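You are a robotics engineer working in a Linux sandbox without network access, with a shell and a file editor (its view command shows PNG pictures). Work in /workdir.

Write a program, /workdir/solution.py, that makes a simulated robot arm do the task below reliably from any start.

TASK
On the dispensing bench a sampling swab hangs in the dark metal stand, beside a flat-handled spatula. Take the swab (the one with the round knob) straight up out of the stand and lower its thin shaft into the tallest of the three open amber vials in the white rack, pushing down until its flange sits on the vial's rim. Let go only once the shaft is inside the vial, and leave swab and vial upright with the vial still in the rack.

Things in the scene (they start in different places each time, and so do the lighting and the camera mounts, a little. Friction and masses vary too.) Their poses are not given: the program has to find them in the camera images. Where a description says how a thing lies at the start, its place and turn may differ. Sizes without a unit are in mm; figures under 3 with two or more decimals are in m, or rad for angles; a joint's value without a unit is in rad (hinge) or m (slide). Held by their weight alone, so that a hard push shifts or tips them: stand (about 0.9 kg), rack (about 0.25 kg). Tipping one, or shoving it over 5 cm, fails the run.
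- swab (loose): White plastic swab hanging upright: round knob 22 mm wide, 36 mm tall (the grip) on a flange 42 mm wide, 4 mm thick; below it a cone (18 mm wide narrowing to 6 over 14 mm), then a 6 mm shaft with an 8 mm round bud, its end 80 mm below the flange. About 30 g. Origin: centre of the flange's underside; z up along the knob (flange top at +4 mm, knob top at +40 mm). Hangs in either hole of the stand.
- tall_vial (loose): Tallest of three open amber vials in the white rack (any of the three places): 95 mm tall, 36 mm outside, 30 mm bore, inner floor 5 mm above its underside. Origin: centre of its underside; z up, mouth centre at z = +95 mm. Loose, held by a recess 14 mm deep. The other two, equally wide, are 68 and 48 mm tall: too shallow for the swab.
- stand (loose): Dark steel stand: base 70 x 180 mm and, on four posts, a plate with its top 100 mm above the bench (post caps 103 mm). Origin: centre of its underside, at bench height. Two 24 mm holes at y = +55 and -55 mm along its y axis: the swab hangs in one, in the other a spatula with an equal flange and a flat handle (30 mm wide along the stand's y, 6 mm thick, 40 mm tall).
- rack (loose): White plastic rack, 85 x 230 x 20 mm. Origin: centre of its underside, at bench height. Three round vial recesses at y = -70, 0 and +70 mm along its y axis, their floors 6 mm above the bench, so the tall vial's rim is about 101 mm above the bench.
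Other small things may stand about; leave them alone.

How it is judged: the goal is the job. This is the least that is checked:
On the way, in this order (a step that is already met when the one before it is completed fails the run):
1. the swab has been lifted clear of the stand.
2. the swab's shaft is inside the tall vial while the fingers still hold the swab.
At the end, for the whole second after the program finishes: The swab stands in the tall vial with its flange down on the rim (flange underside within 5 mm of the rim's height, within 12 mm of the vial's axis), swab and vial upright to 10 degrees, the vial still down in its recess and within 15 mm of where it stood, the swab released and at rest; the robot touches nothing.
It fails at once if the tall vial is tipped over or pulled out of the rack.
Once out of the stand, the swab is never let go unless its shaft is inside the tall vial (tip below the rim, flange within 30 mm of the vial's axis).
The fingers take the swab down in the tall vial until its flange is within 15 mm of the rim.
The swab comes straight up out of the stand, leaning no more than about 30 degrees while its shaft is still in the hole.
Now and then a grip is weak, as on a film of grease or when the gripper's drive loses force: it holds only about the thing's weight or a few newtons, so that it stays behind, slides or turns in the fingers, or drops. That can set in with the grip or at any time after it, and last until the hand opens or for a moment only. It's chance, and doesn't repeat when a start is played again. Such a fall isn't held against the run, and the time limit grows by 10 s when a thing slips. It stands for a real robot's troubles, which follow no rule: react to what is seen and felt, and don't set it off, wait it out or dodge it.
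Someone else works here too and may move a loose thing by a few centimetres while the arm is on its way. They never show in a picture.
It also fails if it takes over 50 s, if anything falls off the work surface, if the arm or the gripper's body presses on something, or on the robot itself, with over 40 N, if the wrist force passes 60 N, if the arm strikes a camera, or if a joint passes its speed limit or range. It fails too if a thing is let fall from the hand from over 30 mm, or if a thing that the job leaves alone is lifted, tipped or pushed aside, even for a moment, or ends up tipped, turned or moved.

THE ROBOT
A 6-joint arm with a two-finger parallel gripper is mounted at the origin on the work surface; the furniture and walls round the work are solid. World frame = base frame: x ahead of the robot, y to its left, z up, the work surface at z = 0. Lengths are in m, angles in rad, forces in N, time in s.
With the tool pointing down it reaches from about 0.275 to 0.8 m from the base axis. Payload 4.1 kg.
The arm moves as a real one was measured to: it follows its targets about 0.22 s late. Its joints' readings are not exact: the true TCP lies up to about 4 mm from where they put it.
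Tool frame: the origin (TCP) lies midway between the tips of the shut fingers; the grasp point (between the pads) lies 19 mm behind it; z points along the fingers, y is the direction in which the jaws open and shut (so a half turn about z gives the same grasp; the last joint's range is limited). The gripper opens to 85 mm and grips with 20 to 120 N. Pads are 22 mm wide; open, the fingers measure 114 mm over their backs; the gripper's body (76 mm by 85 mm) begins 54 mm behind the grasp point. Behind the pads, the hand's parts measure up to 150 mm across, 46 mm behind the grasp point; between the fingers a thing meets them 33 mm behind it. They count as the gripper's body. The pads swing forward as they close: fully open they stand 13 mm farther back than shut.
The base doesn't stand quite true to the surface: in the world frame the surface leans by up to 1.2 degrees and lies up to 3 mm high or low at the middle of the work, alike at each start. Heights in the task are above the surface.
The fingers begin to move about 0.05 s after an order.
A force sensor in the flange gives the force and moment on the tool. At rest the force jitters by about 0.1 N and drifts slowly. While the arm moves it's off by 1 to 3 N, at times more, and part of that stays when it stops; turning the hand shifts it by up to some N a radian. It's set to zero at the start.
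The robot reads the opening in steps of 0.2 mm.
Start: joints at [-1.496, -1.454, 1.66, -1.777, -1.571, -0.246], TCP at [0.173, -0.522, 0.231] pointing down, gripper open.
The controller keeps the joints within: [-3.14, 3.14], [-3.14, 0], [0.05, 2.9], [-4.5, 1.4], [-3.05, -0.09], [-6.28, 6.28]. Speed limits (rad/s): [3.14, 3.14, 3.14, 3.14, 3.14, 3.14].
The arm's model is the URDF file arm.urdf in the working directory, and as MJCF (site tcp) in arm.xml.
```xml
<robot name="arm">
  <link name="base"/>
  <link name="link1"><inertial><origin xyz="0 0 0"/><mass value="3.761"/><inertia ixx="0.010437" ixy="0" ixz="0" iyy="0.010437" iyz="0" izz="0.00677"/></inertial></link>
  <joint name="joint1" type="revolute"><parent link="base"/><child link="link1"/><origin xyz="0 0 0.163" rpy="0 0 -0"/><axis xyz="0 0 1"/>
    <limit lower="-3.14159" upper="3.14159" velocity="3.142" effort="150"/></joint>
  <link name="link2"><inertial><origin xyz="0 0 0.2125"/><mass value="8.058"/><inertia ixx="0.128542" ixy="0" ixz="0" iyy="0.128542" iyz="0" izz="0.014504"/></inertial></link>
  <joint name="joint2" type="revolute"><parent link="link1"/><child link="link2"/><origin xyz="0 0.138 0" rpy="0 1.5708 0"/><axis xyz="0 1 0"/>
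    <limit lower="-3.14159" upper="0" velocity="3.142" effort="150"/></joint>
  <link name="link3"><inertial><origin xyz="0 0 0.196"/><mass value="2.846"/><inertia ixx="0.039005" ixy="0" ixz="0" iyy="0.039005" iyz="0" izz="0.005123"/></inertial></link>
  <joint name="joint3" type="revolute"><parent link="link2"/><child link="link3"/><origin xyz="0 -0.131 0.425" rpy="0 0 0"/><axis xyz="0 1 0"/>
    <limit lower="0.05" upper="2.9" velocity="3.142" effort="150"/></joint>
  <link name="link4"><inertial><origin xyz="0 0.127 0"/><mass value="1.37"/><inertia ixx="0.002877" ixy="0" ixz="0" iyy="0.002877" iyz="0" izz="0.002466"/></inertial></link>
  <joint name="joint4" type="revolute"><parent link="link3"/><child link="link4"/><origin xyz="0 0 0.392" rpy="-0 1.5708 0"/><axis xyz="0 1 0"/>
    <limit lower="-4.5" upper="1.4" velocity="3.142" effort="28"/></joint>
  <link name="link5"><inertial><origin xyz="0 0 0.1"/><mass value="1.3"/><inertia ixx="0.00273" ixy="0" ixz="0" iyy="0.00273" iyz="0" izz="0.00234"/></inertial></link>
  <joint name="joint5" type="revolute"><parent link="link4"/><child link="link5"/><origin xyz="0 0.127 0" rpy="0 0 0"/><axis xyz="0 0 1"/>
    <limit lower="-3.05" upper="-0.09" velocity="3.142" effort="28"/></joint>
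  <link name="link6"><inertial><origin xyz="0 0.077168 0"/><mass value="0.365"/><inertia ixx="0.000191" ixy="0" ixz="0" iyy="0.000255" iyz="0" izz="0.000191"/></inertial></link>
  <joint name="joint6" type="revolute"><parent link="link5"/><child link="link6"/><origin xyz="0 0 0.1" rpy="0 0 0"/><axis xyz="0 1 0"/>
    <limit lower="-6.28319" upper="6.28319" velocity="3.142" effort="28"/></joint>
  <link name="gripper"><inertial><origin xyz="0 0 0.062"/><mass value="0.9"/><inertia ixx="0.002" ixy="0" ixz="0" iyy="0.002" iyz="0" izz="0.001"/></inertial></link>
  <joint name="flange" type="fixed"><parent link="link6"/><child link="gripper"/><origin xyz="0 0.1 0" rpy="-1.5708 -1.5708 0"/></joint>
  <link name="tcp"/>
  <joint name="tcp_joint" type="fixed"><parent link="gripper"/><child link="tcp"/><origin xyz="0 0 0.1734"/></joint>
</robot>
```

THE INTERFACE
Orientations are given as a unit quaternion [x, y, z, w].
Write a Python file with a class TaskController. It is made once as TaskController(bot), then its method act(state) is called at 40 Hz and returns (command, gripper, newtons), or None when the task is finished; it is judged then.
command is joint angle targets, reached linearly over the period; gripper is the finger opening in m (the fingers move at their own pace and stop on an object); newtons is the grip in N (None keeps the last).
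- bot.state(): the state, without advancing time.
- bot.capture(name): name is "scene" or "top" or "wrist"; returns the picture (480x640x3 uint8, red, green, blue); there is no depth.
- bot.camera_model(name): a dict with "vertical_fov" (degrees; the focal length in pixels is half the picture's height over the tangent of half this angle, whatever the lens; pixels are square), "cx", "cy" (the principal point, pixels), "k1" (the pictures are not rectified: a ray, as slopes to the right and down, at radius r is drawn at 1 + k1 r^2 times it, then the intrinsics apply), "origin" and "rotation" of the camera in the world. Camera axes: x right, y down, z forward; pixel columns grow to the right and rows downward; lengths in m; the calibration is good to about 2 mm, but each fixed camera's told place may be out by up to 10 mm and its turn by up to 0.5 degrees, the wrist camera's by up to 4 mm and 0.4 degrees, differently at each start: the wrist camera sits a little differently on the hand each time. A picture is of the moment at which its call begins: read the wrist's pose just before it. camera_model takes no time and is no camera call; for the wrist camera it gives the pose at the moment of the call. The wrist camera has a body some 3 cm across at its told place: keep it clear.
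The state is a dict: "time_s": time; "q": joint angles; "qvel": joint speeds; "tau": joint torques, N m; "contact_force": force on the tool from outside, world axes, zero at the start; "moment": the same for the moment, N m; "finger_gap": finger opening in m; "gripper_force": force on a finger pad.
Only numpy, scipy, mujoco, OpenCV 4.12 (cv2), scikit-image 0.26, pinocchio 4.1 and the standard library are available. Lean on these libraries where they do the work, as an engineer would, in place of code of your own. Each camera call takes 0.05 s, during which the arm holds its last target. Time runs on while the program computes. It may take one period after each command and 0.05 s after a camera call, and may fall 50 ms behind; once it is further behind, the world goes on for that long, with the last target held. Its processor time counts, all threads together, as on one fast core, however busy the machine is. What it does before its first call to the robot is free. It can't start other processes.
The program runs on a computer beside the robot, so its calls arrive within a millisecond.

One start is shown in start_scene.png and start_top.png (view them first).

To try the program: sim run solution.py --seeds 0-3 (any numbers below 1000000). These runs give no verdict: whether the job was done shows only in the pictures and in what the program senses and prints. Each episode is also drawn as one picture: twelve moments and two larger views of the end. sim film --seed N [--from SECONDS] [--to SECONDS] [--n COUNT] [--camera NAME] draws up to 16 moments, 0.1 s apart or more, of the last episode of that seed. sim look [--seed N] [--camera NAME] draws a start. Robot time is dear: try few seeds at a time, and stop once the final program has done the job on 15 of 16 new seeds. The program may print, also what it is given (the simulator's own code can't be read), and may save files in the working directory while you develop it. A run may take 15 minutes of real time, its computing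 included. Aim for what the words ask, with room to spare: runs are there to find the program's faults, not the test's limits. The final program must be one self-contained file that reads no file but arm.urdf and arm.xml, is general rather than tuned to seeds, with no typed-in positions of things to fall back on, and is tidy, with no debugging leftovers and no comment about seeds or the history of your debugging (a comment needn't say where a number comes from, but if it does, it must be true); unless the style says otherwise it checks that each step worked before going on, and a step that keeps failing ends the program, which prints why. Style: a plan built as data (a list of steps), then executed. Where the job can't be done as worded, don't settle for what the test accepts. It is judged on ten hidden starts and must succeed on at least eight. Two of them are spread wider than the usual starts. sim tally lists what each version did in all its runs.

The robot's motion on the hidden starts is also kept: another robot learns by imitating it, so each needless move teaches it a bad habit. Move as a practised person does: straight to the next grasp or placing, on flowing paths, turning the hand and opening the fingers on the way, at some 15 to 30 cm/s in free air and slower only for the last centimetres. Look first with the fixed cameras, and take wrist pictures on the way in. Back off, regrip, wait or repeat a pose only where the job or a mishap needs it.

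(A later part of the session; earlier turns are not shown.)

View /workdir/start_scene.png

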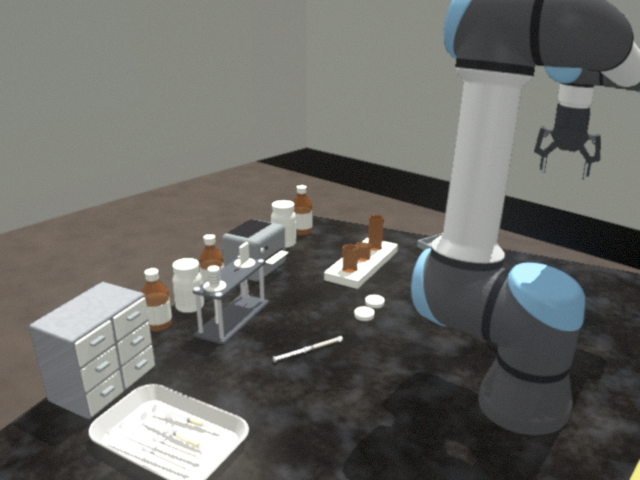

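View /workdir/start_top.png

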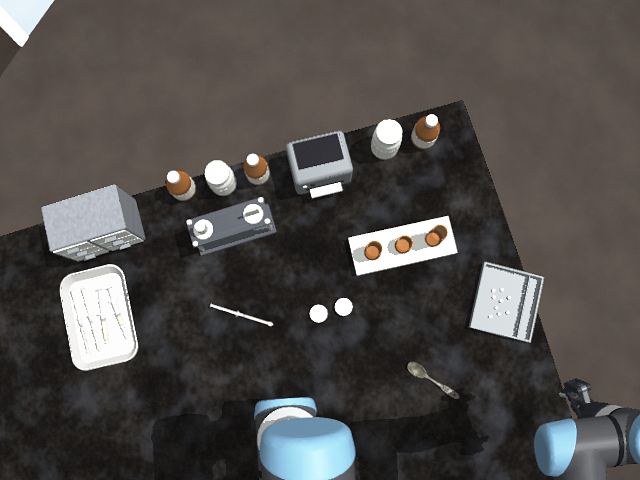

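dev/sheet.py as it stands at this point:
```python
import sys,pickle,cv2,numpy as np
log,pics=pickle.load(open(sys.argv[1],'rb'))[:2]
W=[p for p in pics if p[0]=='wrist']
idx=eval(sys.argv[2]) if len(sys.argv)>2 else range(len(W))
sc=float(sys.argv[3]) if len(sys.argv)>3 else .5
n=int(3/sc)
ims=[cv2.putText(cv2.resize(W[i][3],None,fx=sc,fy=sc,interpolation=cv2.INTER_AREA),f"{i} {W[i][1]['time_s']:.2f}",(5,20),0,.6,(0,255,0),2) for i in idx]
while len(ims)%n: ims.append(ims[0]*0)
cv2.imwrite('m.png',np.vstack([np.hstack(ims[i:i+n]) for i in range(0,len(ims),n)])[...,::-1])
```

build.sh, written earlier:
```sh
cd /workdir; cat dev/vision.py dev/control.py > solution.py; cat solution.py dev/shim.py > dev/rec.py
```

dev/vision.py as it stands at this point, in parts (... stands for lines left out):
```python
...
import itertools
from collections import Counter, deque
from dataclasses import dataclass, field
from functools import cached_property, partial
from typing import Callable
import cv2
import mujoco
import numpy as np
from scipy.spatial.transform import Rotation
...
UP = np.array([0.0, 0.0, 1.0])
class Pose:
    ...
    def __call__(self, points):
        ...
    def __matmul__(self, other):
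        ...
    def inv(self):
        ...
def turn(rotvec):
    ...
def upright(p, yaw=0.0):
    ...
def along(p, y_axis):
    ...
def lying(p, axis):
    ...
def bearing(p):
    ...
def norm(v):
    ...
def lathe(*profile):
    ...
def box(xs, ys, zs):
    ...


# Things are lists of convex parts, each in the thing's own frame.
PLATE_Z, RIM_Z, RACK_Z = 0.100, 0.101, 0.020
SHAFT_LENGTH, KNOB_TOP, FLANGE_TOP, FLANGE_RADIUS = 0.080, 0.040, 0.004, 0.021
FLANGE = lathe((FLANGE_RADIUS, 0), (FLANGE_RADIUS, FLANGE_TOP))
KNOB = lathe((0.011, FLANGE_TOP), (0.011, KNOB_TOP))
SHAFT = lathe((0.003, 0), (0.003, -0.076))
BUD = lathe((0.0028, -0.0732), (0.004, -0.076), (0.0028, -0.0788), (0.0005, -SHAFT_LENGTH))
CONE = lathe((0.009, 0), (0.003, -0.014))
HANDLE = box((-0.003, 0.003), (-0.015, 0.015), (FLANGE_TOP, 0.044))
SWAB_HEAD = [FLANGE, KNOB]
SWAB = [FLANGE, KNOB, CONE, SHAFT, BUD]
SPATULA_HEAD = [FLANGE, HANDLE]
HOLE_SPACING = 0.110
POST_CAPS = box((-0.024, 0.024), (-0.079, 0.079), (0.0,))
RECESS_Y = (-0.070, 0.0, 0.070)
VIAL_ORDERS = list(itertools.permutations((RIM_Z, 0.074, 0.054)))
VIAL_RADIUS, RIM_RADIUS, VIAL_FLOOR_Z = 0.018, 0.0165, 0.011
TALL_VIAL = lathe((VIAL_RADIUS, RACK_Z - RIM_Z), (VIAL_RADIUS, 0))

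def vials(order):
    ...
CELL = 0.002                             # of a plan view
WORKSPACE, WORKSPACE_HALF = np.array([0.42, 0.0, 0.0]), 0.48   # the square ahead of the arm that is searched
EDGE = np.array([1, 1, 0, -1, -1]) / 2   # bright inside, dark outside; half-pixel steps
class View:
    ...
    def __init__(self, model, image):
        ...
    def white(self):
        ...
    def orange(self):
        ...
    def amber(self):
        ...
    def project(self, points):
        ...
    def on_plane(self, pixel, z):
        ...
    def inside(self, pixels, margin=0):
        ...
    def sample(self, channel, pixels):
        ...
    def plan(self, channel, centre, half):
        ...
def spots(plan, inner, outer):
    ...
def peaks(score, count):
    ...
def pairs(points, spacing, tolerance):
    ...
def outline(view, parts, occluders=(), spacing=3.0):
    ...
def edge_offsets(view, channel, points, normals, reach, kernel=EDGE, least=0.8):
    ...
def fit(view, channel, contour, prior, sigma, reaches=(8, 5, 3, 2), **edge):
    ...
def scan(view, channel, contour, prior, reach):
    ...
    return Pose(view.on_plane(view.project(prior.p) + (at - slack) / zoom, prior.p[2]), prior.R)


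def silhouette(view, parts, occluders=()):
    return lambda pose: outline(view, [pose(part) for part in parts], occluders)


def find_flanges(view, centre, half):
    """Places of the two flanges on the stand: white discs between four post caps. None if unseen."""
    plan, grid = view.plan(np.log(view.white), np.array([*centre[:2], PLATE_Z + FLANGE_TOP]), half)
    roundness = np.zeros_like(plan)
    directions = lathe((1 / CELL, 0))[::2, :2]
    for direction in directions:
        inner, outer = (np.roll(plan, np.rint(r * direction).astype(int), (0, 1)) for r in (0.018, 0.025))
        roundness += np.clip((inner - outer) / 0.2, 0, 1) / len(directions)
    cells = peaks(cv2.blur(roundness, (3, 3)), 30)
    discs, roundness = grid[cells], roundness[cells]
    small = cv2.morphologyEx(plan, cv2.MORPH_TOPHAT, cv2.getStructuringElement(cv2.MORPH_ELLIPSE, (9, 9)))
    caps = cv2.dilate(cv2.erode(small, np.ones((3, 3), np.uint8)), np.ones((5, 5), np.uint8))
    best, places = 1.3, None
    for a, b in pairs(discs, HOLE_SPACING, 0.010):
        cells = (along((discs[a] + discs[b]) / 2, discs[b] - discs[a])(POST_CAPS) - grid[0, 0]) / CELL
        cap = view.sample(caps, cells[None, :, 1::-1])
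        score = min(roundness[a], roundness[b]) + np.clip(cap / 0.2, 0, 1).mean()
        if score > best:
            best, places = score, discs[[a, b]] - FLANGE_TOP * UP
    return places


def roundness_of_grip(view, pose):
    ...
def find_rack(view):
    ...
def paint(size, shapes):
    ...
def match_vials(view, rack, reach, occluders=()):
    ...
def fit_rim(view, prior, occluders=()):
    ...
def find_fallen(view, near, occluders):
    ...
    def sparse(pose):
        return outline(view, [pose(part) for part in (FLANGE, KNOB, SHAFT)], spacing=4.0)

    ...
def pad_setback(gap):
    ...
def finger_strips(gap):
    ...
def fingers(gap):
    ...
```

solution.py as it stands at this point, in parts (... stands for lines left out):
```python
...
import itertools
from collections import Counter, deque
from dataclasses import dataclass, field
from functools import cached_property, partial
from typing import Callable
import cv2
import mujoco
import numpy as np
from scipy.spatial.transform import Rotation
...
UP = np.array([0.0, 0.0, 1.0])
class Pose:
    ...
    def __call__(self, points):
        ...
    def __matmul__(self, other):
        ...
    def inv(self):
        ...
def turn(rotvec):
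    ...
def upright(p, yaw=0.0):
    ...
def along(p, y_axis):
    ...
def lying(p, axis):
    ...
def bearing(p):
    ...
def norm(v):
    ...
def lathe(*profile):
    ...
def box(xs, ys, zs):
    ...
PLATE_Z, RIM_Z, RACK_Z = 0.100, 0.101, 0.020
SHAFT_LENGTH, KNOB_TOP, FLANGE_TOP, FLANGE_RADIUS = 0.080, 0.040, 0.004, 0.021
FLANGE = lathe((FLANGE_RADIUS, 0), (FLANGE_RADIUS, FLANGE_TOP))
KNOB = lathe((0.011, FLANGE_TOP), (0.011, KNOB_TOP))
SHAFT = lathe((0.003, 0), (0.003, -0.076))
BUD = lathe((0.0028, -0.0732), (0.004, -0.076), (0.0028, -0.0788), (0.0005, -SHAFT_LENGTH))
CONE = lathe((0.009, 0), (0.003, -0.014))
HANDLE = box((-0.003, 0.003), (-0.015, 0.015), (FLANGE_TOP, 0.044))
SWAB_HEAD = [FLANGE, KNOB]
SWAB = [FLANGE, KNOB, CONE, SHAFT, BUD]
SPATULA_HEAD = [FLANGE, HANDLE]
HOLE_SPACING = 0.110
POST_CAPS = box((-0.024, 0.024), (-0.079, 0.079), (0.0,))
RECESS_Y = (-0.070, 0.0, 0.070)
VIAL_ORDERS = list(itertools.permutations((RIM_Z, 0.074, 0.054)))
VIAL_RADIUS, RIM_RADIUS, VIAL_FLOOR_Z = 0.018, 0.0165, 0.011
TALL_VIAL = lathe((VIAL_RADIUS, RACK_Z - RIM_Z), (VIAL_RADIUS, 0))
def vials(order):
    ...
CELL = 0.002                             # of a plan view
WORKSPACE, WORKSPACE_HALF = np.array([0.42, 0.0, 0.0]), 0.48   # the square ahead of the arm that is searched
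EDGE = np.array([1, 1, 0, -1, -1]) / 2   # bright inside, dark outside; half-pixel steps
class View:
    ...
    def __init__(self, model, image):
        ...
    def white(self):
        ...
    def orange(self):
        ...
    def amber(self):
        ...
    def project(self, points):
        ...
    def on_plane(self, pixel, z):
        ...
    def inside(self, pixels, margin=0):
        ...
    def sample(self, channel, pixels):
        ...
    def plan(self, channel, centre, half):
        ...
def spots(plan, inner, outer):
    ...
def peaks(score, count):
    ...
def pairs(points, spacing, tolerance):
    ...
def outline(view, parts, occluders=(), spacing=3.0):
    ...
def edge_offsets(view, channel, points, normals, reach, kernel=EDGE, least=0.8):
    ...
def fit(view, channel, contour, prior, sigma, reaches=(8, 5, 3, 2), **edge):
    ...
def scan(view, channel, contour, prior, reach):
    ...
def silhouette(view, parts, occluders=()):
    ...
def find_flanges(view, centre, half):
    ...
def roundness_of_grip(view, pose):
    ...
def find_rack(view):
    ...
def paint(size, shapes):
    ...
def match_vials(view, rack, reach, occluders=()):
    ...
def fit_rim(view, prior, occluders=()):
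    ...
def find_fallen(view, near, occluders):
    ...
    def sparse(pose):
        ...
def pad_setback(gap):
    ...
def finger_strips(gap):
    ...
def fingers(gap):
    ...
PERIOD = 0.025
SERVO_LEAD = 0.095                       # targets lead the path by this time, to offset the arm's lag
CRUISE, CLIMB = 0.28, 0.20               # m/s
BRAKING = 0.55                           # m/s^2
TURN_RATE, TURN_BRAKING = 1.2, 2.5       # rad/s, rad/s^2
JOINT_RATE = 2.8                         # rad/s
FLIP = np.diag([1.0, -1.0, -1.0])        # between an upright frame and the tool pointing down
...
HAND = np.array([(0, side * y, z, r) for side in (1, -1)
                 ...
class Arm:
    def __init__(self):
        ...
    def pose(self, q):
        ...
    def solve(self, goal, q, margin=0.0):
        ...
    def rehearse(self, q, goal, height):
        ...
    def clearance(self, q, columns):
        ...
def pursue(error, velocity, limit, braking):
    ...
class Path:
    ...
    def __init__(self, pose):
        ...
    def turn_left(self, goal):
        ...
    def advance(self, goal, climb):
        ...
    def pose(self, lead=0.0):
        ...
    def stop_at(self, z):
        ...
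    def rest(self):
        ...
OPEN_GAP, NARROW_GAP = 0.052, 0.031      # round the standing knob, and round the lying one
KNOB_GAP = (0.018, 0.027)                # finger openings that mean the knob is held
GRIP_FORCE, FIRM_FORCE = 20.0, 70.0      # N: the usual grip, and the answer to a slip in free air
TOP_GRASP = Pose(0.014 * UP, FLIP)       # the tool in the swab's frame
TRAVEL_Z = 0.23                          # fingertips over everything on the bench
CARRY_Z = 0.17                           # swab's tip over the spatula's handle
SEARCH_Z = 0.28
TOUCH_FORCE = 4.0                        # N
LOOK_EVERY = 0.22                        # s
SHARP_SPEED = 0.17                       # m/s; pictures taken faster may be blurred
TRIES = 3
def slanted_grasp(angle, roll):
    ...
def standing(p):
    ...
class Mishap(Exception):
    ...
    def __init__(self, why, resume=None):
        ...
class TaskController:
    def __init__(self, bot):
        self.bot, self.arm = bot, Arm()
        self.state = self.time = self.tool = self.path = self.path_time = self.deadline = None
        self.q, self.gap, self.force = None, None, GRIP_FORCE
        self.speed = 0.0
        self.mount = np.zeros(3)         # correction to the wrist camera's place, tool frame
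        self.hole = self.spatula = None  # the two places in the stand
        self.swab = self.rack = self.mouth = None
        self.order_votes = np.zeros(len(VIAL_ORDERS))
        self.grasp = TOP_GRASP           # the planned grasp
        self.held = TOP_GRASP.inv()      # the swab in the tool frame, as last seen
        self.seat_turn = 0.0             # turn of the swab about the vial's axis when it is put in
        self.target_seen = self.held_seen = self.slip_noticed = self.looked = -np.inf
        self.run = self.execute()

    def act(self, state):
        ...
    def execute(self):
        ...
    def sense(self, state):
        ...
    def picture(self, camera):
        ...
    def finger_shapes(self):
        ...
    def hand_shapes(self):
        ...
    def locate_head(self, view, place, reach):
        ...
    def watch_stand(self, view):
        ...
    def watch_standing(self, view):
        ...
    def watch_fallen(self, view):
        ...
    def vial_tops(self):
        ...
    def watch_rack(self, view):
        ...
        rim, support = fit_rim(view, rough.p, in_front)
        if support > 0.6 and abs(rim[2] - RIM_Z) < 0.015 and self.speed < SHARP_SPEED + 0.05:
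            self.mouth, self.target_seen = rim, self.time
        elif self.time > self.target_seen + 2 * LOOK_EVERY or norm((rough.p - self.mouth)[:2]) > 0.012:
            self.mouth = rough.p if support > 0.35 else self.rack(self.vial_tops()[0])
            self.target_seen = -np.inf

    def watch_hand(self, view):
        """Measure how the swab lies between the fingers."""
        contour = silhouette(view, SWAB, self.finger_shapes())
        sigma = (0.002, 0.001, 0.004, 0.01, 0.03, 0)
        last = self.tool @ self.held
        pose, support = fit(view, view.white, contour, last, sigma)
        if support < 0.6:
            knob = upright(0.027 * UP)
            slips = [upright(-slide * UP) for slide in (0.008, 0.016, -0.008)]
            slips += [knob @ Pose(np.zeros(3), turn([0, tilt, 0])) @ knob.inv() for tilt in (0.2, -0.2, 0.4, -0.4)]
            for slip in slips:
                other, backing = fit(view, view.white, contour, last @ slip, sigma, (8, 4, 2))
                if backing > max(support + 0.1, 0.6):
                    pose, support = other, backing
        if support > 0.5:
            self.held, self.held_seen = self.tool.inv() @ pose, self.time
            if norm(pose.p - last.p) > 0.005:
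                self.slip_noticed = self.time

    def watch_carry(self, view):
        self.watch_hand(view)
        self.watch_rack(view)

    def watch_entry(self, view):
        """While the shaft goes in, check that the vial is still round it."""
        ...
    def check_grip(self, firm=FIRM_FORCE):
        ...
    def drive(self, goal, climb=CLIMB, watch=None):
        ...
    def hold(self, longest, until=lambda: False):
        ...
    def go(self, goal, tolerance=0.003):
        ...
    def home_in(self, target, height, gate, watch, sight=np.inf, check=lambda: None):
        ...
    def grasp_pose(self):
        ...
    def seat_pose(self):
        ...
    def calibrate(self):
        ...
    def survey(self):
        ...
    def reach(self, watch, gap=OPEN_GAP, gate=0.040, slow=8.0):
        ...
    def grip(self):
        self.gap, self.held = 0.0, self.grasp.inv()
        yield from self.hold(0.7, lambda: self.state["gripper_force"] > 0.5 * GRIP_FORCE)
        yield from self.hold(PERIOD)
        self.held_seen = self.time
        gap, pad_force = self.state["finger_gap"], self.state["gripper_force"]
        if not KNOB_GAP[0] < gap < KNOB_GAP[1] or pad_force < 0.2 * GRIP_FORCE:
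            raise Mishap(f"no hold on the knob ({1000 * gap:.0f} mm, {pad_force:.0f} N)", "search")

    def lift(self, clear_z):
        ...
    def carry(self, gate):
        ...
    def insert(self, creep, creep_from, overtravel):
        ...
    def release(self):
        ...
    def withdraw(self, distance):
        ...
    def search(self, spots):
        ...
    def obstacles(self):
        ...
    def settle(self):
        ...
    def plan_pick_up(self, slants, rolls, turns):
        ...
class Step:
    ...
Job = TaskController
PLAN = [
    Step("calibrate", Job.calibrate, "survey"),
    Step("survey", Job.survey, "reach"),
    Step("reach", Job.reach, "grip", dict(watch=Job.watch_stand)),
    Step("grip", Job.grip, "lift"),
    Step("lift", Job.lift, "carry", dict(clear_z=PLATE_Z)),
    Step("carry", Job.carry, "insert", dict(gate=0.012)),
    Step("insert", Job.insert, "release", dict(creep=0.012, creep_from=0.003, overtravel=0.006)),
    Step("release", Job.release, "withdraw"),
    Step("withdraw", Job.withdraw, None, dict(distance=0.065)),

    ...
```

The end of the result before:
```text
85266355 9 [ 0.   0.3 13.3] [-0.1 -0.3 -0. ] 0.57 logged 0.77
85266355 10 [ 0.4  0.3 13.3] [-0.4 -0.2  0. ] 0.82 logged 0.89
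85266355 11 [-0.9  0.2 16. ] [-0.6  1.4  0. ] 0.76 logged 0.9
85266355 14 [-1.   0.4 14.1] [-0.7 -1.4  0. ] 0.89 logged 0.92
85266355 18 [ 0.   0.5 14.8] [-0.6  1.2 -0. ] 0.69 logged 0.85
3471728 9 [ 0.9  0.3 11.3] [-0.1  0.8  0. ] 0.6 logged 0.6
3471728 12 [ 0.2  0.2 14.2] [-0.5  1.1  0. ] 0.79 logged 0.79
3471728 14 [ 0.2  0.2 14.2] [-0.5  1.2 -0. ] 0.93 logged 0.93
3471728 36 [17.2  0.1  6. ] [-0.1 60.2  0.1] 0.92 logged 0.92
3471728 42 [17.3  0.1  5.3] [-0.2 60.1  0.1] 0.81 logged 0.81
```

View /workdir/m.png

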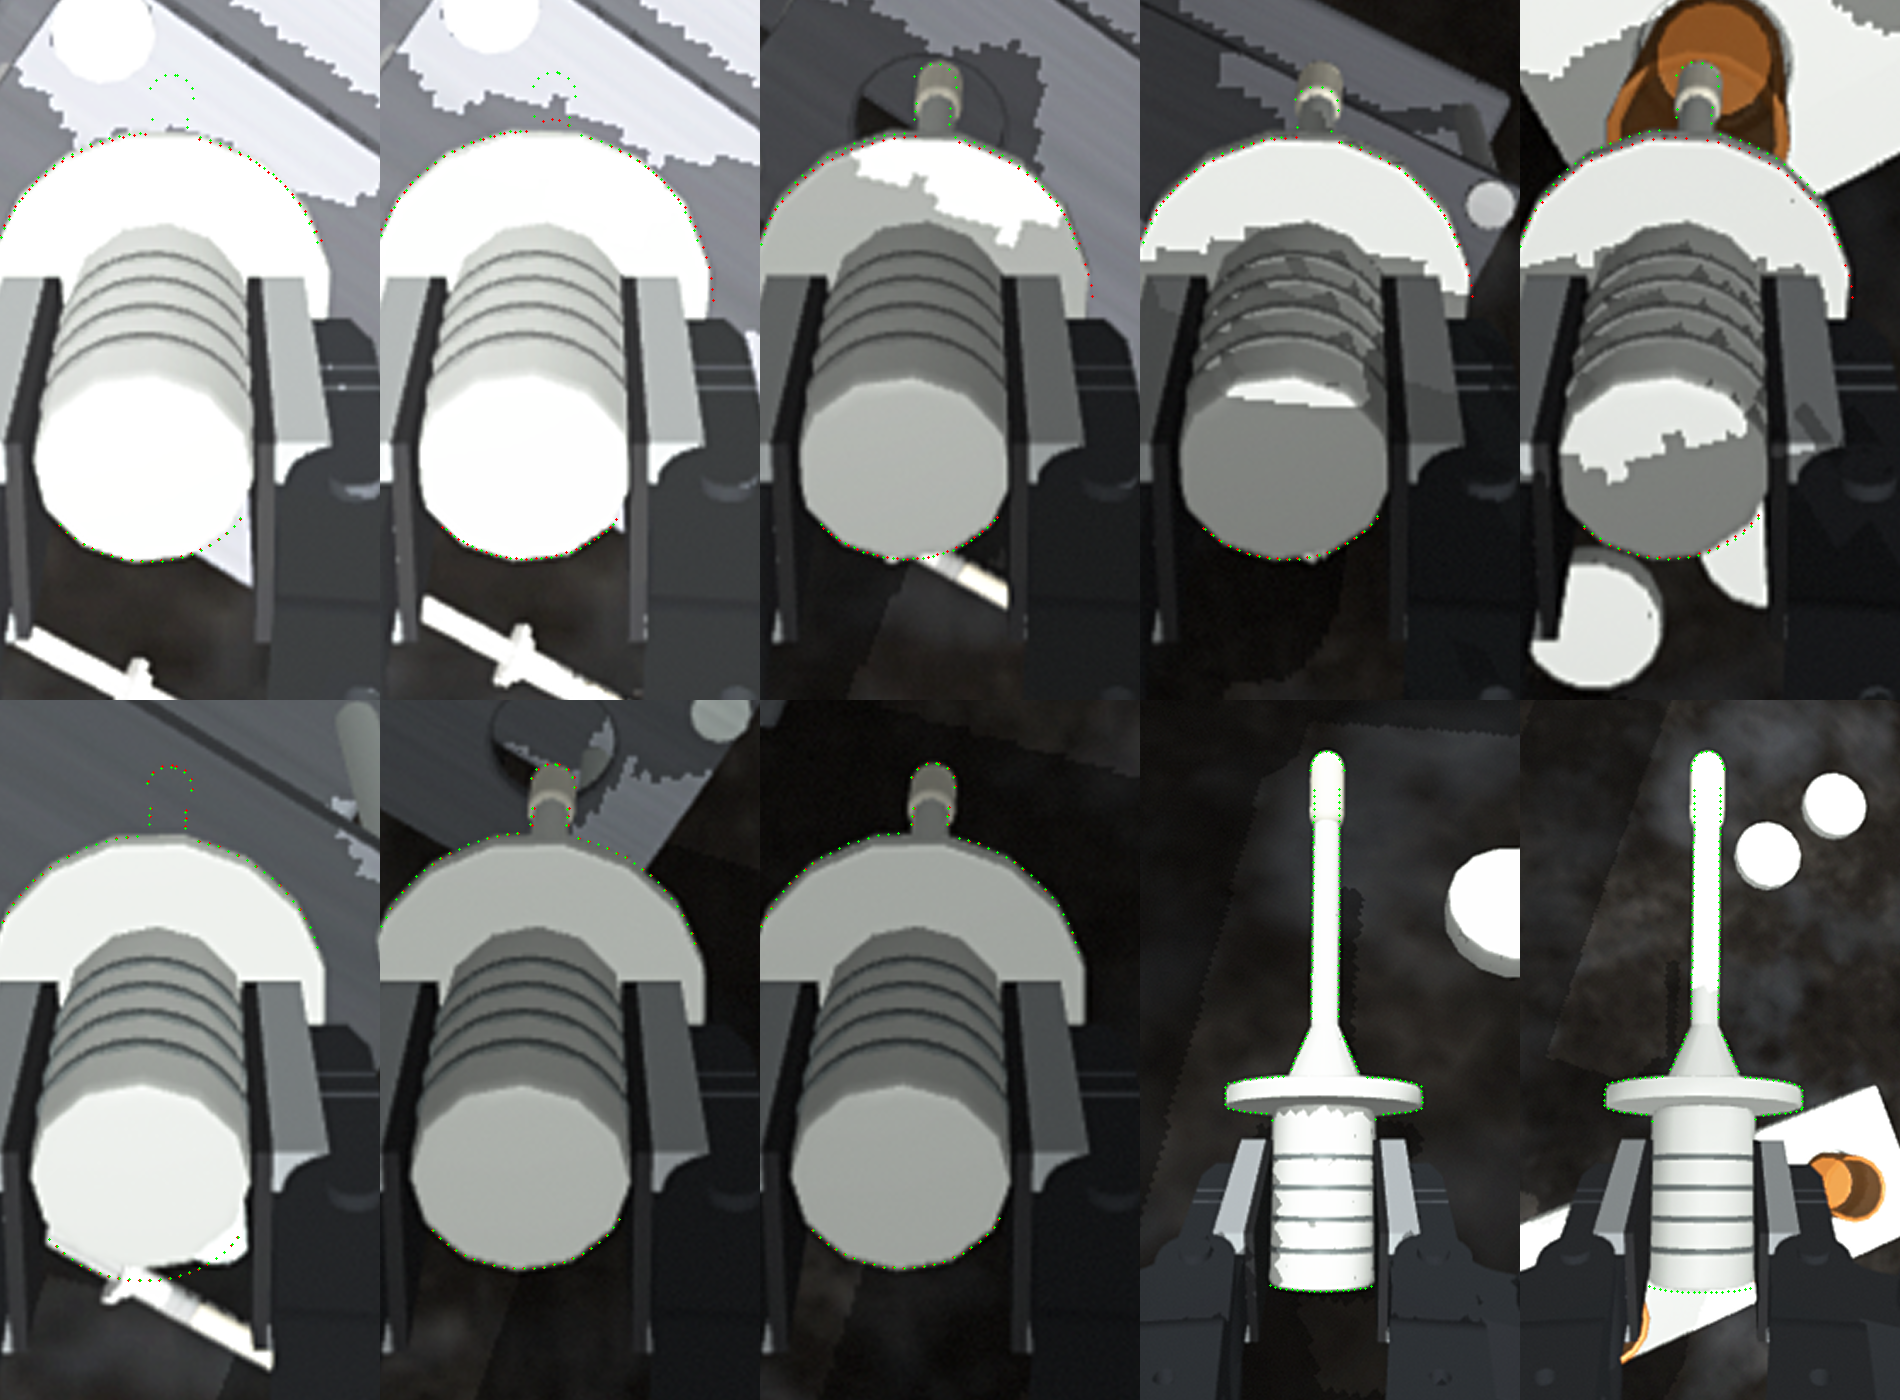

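```bash
cd /workdir; python3 - <<'E'
def R(a,b):
    global s
    assert s.count(a)==1,(a,s.count(a)); s=s.replace(a,b)
s=open('dev/vision.py').read()
R("SHAFT = lathe((0.003, 0), (0.003, -0.076))\nBUD = lathe((0.0028, -0.0732), (0.004, -0.076),","KNOB_END = lathe((0.0108, KNOB_TOP))\nSHAFT = lathe((0.003, 0), (0.003, -0.064))\nBUD = lathe((0.003, -0.062), (0.004, -0.065), (0.004, -0.076),")
R("(FLANGE, KNOB, SHAFT)], spacing","(FLANGE, KNOB, SHAFT, BUD)], spacing")
R('''def find_flanges(''','''def held_contour(view, parts, occluders):
    """The swab's silhouette and, where it shows, the knob's bright end, whose size fixes the distance."""
    def contour(pose):
        pieces = [silhouette(view, parts, occluders)(pose)]
        if pose.inv()(view.pose.p)[2] > 2 * KNOB_TOP:
            pieces.append(outline(view, [pose(KNOB_END)]))
        return tuple(np.vstack(piece) for piece in zip(*pieces))
    return contour


def find_flanges(''')
open('dev/vision.py','w').write(s)
s=open('dev/control.py').read()
a=s.index("    def watch_hand");b=s.index("    def watch_carry")
s=s[:a]+'''    def watch_hand(self, view):
        """Measure how the swab lies between the fingers: as it was taken, or else slid or pivoted."""
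        sigma = (0.0012, 0.0007, 0.0015, 0.008, 0.012, 0)
        head = held_contour(view, SWAB_HEAD, self.finger_shapes())
        start = self.tool @ self.taken
        pose, support = fit(view, view.white, head, start, sigma, (4, 3, 2))
        if support < 0.5:
            rough = [fit(view, view.white, head, start @ slip, sigma, (4, 2)) for slip in SLIPS]
            slipped, backing = fit(view, view.white, head, max(rough, key=lambda found: found[1])[0], sigma, (4, 2))
            if backing < max(0.6, support + 0.2):
                return
            start = pose = slipped
            self.taken, self.slip_noticed = self.tool.inv() @ slipped, self.time
        if pose(-SHAFT_LENGTH * UP)[2] > RIM_Z + 0.005:
            pose, _ = fit(view, view.white, held_contour(view, SWAB, self.finger_shapes()), start, sigma, (5, 3, 2))
        self.held, self.held_seen = self.tool.inv() @ pose, self.time

'''+s[b:]
R("        self.held = TOP_GRASP.inv()      # the swab in the tool frame, as last seen\n","        self.taken = self.held = TOP_GRASP.inv()   # the swab in the tool frame: since the last slip, and last seen\n")
R("        self.gap, self.held = 0.0, self.grasp.inv()\n","        self.gap = 0.0\n        self.taken = self.held = self.grasp.inv()\n")
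R("TRIES = 3\n",'''TRIES = 3

# How the swab can move between the pads, in its own frame: along its axis, or about the knob's middle.
SLIPS = [upright(-slide * UP) for slide in (0.004, 0.008, 0.012, 0.016, 0.020, -0.004, -0.008)]
SLIPS += [upright(0.027 * UP) @ Pose(np.zeros(3), turn([0, tilt, 0])) @ upright(-0.027 * UP)
          for tilt in (0.12, -0.12, 0.25, -0.25)]
''')
open('dev/control.py','w').write(s)
E
sh dev/build.sh; cat > dev/t6.py <<'E'
import sys;sys.path.insert(0,'.')
from solution import *
import pickle,glob,time
np.set_printoptions(precision=1,suppress=True,linewidth=250)
tip=-SHAFT_LENGTH*UP
for f in sorted(glob.glob('data/run*')):
    log,pics,notes=pickle.load(open(f,'rb'));C=TaskController(None);fr=[]
    for n in notes[1:]:
        _,st,m,im=pics[n['i']]
        if .018<st['finger_gap']<.023 and st['gripper_force']>5 and abs(n['hR'][2,2])>.9:
            v=View(m,im);C.sense(st);v.pose.p+=C.tool.R@n['mount'];fr.append((st,v))
    base=Pose(np.array([0,0,.011 if '60685645' in f else .014]),FLIP)
    def go(start,frames):
        C.taken=C.held=start;o=[];C.slip_noticed=-1
        for st,v in frames:
            C.sense(st);C.held_seen=-1;C.watch_hand(v)
            o.append((C.held,'-' if C.held_seen<0 else 's' if C.slip_noticed==C.time else ''))
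        return o
    o=go(base,fr);print(f[9:-4],' '.join(f'{h.p[2]*1e3:.0f}/{h(tip)[0]*1e3:.0f}{c}' for h,c in o))
    k=min(5,len(fr)-2);ref=o[k+1][0];e=[]
    for sl in [upright(d*UP) for d in (.003,.006,.01,.018,-.006)]+[upright(.027*UP)@Pose(np.zeros(3),turn([0,t,0]))@upright(-.027*UP) for t in (.06,-.06,.1,-.18,.28)]:
        h,c=go(base@sl,fr[k:k+2])[-1];e.append(f'{norm(h(tip)-ref(tip))*1e3:.0f}{c}')
    print('     slip tests, tip error mm:',*e)
E
python3 dev/t6.py
```

```text
11274305 16/-1 16/-0 16/-2 15/-0 16/-0 16/-0 16/-0 16/-0 16/-0 15/-1 16/-1 16/-1 16/-1 16/-1
     slip tests, tip error mm: 0 1 1 1 1 5 1 10 1 0
16540330 15/-0 15/1 15/1 15/1 15/2 15/1 15/2 15/2 15/2 15/2 15/1 15/1 15/1 15/1 15/1 15/1
     slip tests, tip error mm: 2 3s 3 3 3 8 1 12 1 16
2708299 15/-0 15/-0 15/-1 15/0 15/1 15/1
     slip tests, tip error mm: 0 1 1 1 1 6 1 10 1 32
30147060 14/1 14/1 14/1 14/0 14/1
     slip tests, tip error mm: 0 0 0 0 1 5 2 9 1 31
33534699 14/0 14/0 14/0 14/1 14/2
     slip tests, tip error mm: 1 1s 1 1 1 5 1 10 1 1
3471728 14/1 14/1 15/0 14/2 14/2 14/2 14/2
     slip tests, tip error mm: 0 0 0 0 0 6 1 10 0 33
40561869 14/1 14/2 14/1 15/-1 14/2 14/2 14/2 14/2 14/2 14/2 14/2 14/2 14/2 14/2 14/2 14/2 14/2 14/2
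     slip tests, tip error mm: 0 0 0 0 0 5 1 10 0 33
60685645 10/0 9/1 9/1 9/2 9/2 9/2 9/2 9/2 9/2 9/2 9/1 9/2 9/1 9/1 9/1 9/1 9/1 9/1 9/1
     slip tests, tip error mm: 0 1 0 0 0 5 1 0 0 1
66472483 13/1 14/-0 14/0 14/-0 14/0 14/1 14/1 14/1 14/1 14/1 14/1 14/1 14/1 14/-0 14/-0 14/-0 14/-0 14/-0 14/-0
     slip tests, tip error mm: 1 1 1 1 0 4 3 8 5 31
70739733 14/0 14/1 14/1 14/1 14/1 14/1 14/1 14/1 14/1 14/-0 14/1 14/0 14/0 14/0 14/0 14/0 13/0
     slip tests, tip error mm: 1 0 0 0 1 5 2 10 1 31
73267219 13/1 13/1 14/0 13/2 13/2 13/2 13/2 13/2 13/2 13/2 13/2 13/2 13/2 14/1 14/1 13/1 13/1 13/1
     slip tests, tip error mm: 0 0 0 0 0 5 1 10 0 0
74717397 14/-0 13/2 14/0 13/2 13/3
     slip tests, tip error mm: 2 3 3 3 3 7 1 10 1 3s
7497781 13/1 13/1 13/0 13/2 13/2 13/2 13/2 13/2 13/1 14/-2 14/-1 13/1 13/1 13/-0 13/1 13/1 13/1 13/1 13/1
     slip tests, tip error mm: 3 0 0 0 0 7 2 10 1 31
77571184 14/1 14/1 14/1 14/1 14/1 13/-1 13/0 14/1 13/1 13/0 13/-0 14/1 13/0 13/-0 13/-0 13/-0 13/-0 14/0
     slip tests, tip error mm: 1 28 1 1 1 4 2 9 2 31
80880230 15/-0 15/-0 15/-1 15/0 15/1 15/1
     slip tests, tip error mm: 0 1 1 1 1 6 1 10 1 32
85266355 14/-0 14/1 15/-1 15/-0 15/-1 15/-1 15/2 14/2 14/2 15/2 15/-1 15/-0 12/3 13/14s 13/14
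     slip tests, tip error mm: 3 3 3 3 3 5 1 10 3 32
95772922 19/-4 19/-4 18/-4 19/-2 19/-2 19/-1 19/-1 20/-2 20/-2 19/-2 19/-2 20/-2 19/-2 19/-2 19/-2 19/-3 19/-3 19/-4 17/-4 15/-4s
     slip tests, tip error mm: 2 2 2 2 2 6 1 10 7 30
97059442 13/-0 14/-0 14/-0 14/1 13/0 14/0 14/1 14/1 14/1 14/1 14/1 13/0 14/0 14/-0 13/-0 14/-0 14/-0
     slip tests, tip error mm: 0 0 0 0 0 5 2 10 1 3
```

```bash
cd /workdir; python3 - <<'E'
def R(a,b):
    global s
    assert s.count(a)==1,(a,s.count(a)); s=s.replace(a,b)
s=open('dev/vision.py').read()
a=s.index("def held_contour");b=s.index("def find_flanges")
s=s[:a]+'''def fit_held(view, parts, occluders, prior, reaches):
    """Fit the swab between the pads, where it can only pivot about the knob's middle or slide a little.

    The silhouette alone hardly tells a tilt from a change of distance; the size of the knob's end does.
    """
    def contour(middle):
        pose = middle @ PIVOT.inv()
        pieces = [silhouette(view, parts, occluders)(pose)]
        if pose.inv()(view.pose.p)[2] > 2 * KNOB_TOP:
            pieces.append(outline(view, [pose(KNOB_END)], spacing=5.0))
        return tuple(np.vstack(piece) for piece in zip(*pieces))

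    middle, support = fit(view, view.white, contour, prior @ PIVOT, (0.001, 0.0007, 0.0015, 0.008, 0.025, 0), reaches)
    return middle @ PIVOT.inv(), support


'''+s[b:]
R("HOLE_SPACING =","PIVOT = upright(0.027 * UP)              # the middle of the knob's gripped part\nHOLE_SPACING =")
open('dev/vision.py','w').write(s)
s=open('dev/control.py').read()
a=s.index("        sigma = (0.0012");b=s.index("        self.held, self.held_seen = self.tool.inv() @ pose")
s=s[:a]+'''        pads, start = self.finger_shapes(), self.tool @ self.taken
        pose, support = fit_held(view, SWAB_HEAD, pads, start, (5, 3, 2))
        if support < 0.65:
            slipped, backing = max((fit_held(view, SWAB_HEAD, pads, start @ slip, (4, 2)) for slip in SLIPS),
                                   key=lambda found: found[1])
            if backing > max(0.65, support + 0.2):
                start = pose = slipped
                self.taken, self.slip_noticed = self.tool.inv() @ slipped, self.time
            elif support < 0.5:
                return
        if pose(-SHAFT_LENGTH * UP)[2] > RIM_Z + 0.005:      # the shaft is in plain view
            pose, _ = fit_held(view, SWAB, pads, start, (6, 4, 3, 2))
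'''+s[b:]
R('''SLIPS += [upright(0.027 * UP) @ Pose(np.zeros(3), turn([0, tilt, 0])) @ upright(-0.027 * UP)
          for tilt in (0.12, -0.12, 0.25, -0.25)]''','''SLIPS += [PIVOT @ Pose(np.zeros(3), turn([0, tilt, 0])) @ PIVOT.inv() for tilt in (0.12, -0.12, 0.25, -0.25)]''')
open('dev/control.py','w').write(s)
E
sh dev/build.sh; python3 dev/t6.py;  python3 dev/sheet.py data/run_74717397.pkl "[len(W)-1]" 1; cp m.png m2.png; python3 dev/sheet.py data/run_33534699.pkl "range(13,len(W))" .4;python3 -c "
import cv2,numpy as np;a=cv2.imread('m.png');cv2.imwrite('m.png',np.vstack([cv2.imread('m2.png')[:,:a.shape[1]],a]))"; python3 dev/rep.py data/run_33534699.pkl | tail -22
```

View /workdir/m.png

```text
11274305 15/-1 15/-1 16/-2 15/0 15/-0 16/-0 16/-0 15/-1 16/-0 15/-3 15/-2 16/-1 16/-1 16/-1
     slip tests, tip error mm: 0 0 0 0 0 5 0 7 1 0
16540330 15/-0 15/1 15/1 15/2 15/2 15/2 15/2 15/2 15/2 15/2 15/2 15/2 15/1 15/1 15/1 15/1
     slip tests, tip error mm: 0 0 0 0 0 7 0 9 0 32
2708299 15/-1 15/-1 14/-1 15/1 15/1 15/1
     slip tests, tip error mm: 0 0 0 0 0 5 0 0 0 0
30147060 14/1 14/1 14/1 14/1 14/1
     slip tests, tip error mm: 1 0 0 0 0 2 1 6 1 0
33534699 14/0 14/1 14/1 14/2 14/2
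     slip tests, tip error mm: 0 0 0 0 0 5 0 5 1 0
3471728 14/1 14/1 14/1 14/2 14/2 14/2 14/2
     slip tests, tip error mm: 0 0 0 0 0 5 0 8 0 0
40561869 14/2 14/2 14/2 15/-1 14/2 14/2 14/2 14/2 14/2 14/2 14/2 14/2 14/2 14/2 14/2 14/2 14/2 14/2
     slip tests, tip error mm: 0 0 0 0 0 0 0 5 1 0
60685645 10/0 9/2 9/2 9/2 9/2 9/2 9/2 9/2 9/2 9/2 9/2 9/2 9/2 9/1 9/1 9/2 9/1 9/2 9/1
     slip tests, tip error mm: 0 0 0 0 0 0 0 7 6 0
66472483 13/1 14/-0 14/0 14/-1 14/1 14/1 14/1 14/1 14/1 14/1 14/1 14/1 14/1 14/-0 14/-0 14/-1 14/-0 14/-0 14/-0
     slip tests, tip error mm: 2 0 0 0 0 3 0 4 3s 32
70739733 14/0 14/1 14/1 14/2 14/1 14/2 14/2 14/2 14/2 14/-2 14/2 14/0 14/0 14/0 14/1 14/0 14/1
     slip tests, tip error mm: 1 0 0 0 0 3 0 5 0 0
73267219 13/1 14/1 14/1 13/2 14/2 13/2 13/2 13/2 13/2 14/2 14/2 13/2 14/2 14/2 14/2 14/2 14/2 14/2
     slip tests, tip error mm: 0 0 0 0 0 0 0 9 1 0
74717397 14/-0 14/3 14/1 13/3 13/3
     slip tests, tip error mm: 3 0s 3 3 3 4 0 7 0 2
7497781 13/1 13/1 13/1 13/2 13/2 13/2 13/2 13/2 13/2 14/-3 14/-3 13/2 13/1 13/1 13/1 13/1 13/1 13/1 13/1
     slip tests, tip error mm: 5 0 0 0 0 7 0 8 0 0
77571184 14/1 14/1 14/1 14/2 14/1 13/-1 14/1 14/1 14/1 13/0 13/-0 14/1 13/1 13/-1 13/-1 13/-0 13/-0 14/1
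     slip tests, tip error mm: 2 3 3 3 3 3 0 5 0 3
80880230 15/-1 15/-0 15/-1 15/1 15/1 15/1
     slip tests, tip error mm: 0 0 0 0 0 5 0 0 0s 0
85266355 14/-0 14/1 15/-0 15/0 15/-1 15/-2 15/2 14/2 14/2 15/2 15/1 15/1 13/5 14/8 13/4
     slip tests, tip error mm: 5 3 3 3 3 5 0 7 3 3
95772922 16/-7 16/-7 16/-7 18/-3 18/-2 19/-1 19/-1 19/-2 19/-2 19/-2 19/-2 19/-2 16/-6 16/-7 17/-6 16/-6 16/-7 17/-7 16/-5 13/-6s
     slip tests, tip error mm: 5 5 5 5 5 6 0 10 6s 29
97059442 13/-0 13/-0 13/-0 14/1 13/-0 14/1 14/1 14/1 14/1 14/1 14/1 13/1 14/0 13/-0 13/-0 13/-0 14/-0
     slip tests, tip error mm: 0 0s 0 0 0 2 0 4 0 0
12 4.72 [542.2  50.7 214.6] swab [541.4  51.1  94.7] mouth [ 523.7 -266.8  101. ] - held [-0.3 -0.1 14.6] [-0.5  1.5 -0. ] H 41ms kv0.0 4
13 4.97 [540.8  28.4 250.9] swab [541.4  51.1  94.7] mouth [ 523.7 -266.8  101. ] - held [-0.2 -0.  14.6] [-0.6  1.6 -0. ] H 41ms kv0.0 4
14 5.22 [538.  -33.9 261.3] swab [541.4  51.1  94.7] mouth [ 534.2 -267.1  101. ] - held [-0.2 -0.  14.6] [-0.6  1.6 -0. ] - 237ms kv0.0 4
15 5.47 [ 535.9 -103.5  261.9] swab [541.4  51.1  94.7] mouth [ 533.7 -265.5  101. ] - held [-0.2 -0.  14.6] [-0.6  1.6 -0. ] - 220ms kv0.0 4
16 5.95 [ 535.  -199.   261.8] swab [541.4  51.1  94.7] mouth [ 533.7 -265.5  101. ] - held [-0.2 -0.  14.6] [-0.6  1.6 -0. ] - 100ms kv0.0 4
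17 6.38 [ 534.9 -197.1  277.9] swab [541.4  51.1  94.7] mouth [ 533.7 -265.5  101. ] - held [-0.2 -0.  14.6] [-0.6  1.6 -0. ] - 853ms kv0.0 4
18 7.48 [ 424.3 -154.9  280.2] swab [541.4  51.1  94.7] mouth [ 533.7 -265.5  101. ] - held [-0.2 -0.  14.6] [-0.6  1.6 -0. ] - 777ms kv0.0 4
19 8.93 [ 472.5 -361.9  280. ] swab [541.4  51.1  94.7] mouth [ 533.7 -265.5  101. ] - held [-0.2 -0.  14.6] [-0.6  1.6 -0. ] - 818ms kv0.0 4
22 11.16 [596.5 -26.  280. ] swab [541.4  51.1  94.7] mouth [ 533.7 -265.5  101. ] - held [-0.2 -0.  14.6] [-0.6  1.6 -0. ] - 1782ms kv0.0 4
23 12.22 [479.4 -20.3 280.3] swab [541.4  51.1  94.7] mouth [ 533.7 -265.5  101. ] - held [-0.2 -0.  14.6] [-0.6  1.6 -0. ] - 869ms kv0.0 4
24 13.67 [ 588. -203.  280.] swab [ 720.5 -249.8   23.9] mouth [ 533.7 -265.5  101. ] - held [-0.2 -0.  14.6] [-0.6  1.6 -0. ] - 884ms kv0.0 4
25 13.97 [ 589.2 -205.1  280. ] swab [ 720.2 -249.9   26.2] mouth [ 533.7 -265.5  101. ] T held [-0.2 -0.  14.6] [-0.6  1.6 -0. ] - 55ms kv0.0 4
26 14.28 [ 589.1 -205.   280. ] swab [ 720.2 -249.8   26.7] mouth [ 533.7 -265.5  101. ] T held [-0.2 -0.  14.6] [-0.6  1.6 -0. ] - 322ms kv0.0 4
27 14.68 [ 622.9 -213.3  251.4] swab [ 720.3 -249.6   27.1] mouth [ 533.7 -265.5  101. ] T held [-0.2 -0.  14.6] [-0.6  1.6 -0. ] - 56ms kv0.0 4
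28 14.93 [ 678.1 -225.6  231.6] swab [ 720.7 -249.4   26.4] mouth [ 533.7 -265.5  101. ] T held [-0.2 -0.  14.6] [-0.6  1.6 -0. ] - 58ms kv0.0 4
29 15.18 [ 711.3 -232.2  227.6] swab [ 721.  -249.2   26.9] mouth [ 533.7 -265.5  101. ] T held [-0.2 -0.  14.6] [-0.6  1.6 -0. ] - 64ms kv0.0 4
30 15.43 [ 720.6 -233.7  203.6] swab [ 721.2 -249.2   26.8] mouth [ 533.7 -265.5  101. ] T held [-0.2 -0.  14.6] [-0.6  1.6 -0. ] - 61ms kv0.0 4
31 15.68 [ 721.  -233.1  174.4] swab [ 721.3 -249.    26.7] mouth [ 533.7 -265.5  101. ] T held [-0.2 -0.  14.6] [-0.6  1.6 -0. ] - 56ms kv0.0 4
32 15.93 [ 721.  -232.7  152.7] swab [ 721.2 -248.9   26.4] mouth [ 533.7 -265.5  101. ] T held [-0.2 -0.  14.6] [-0.6  1.6 -0. ] - 57ms kv0.0 4
33 16.18 [ 721.  -232.6  126.6] swab [ 721.  -248.7   26.3] mouth [ 533.7 -265.5  101. ] T held [-0.2 -0.  14.6] [-0.6  1.6 -0. ] - 63ms kv0.0 4
34 16.62 [ 720.4 -233.6  113.7] swab [ 720.9 -248.4   26.3] mouth [ 533.7 -265.5  101. ] T held [-0.2 -0.  14.6] [-0.6  1.6 -0. ] - 67ms kv0.0 4
35 17.20 [ 720.4 -233.1  114.3] swab [ 720.9 -248.5   26.2] mouth [ 533.7 -265.5  101. ] T held [-0.2 -0.  14.6] [-0.6  1.6 -0. ] - 64ms kv0.0 4
```

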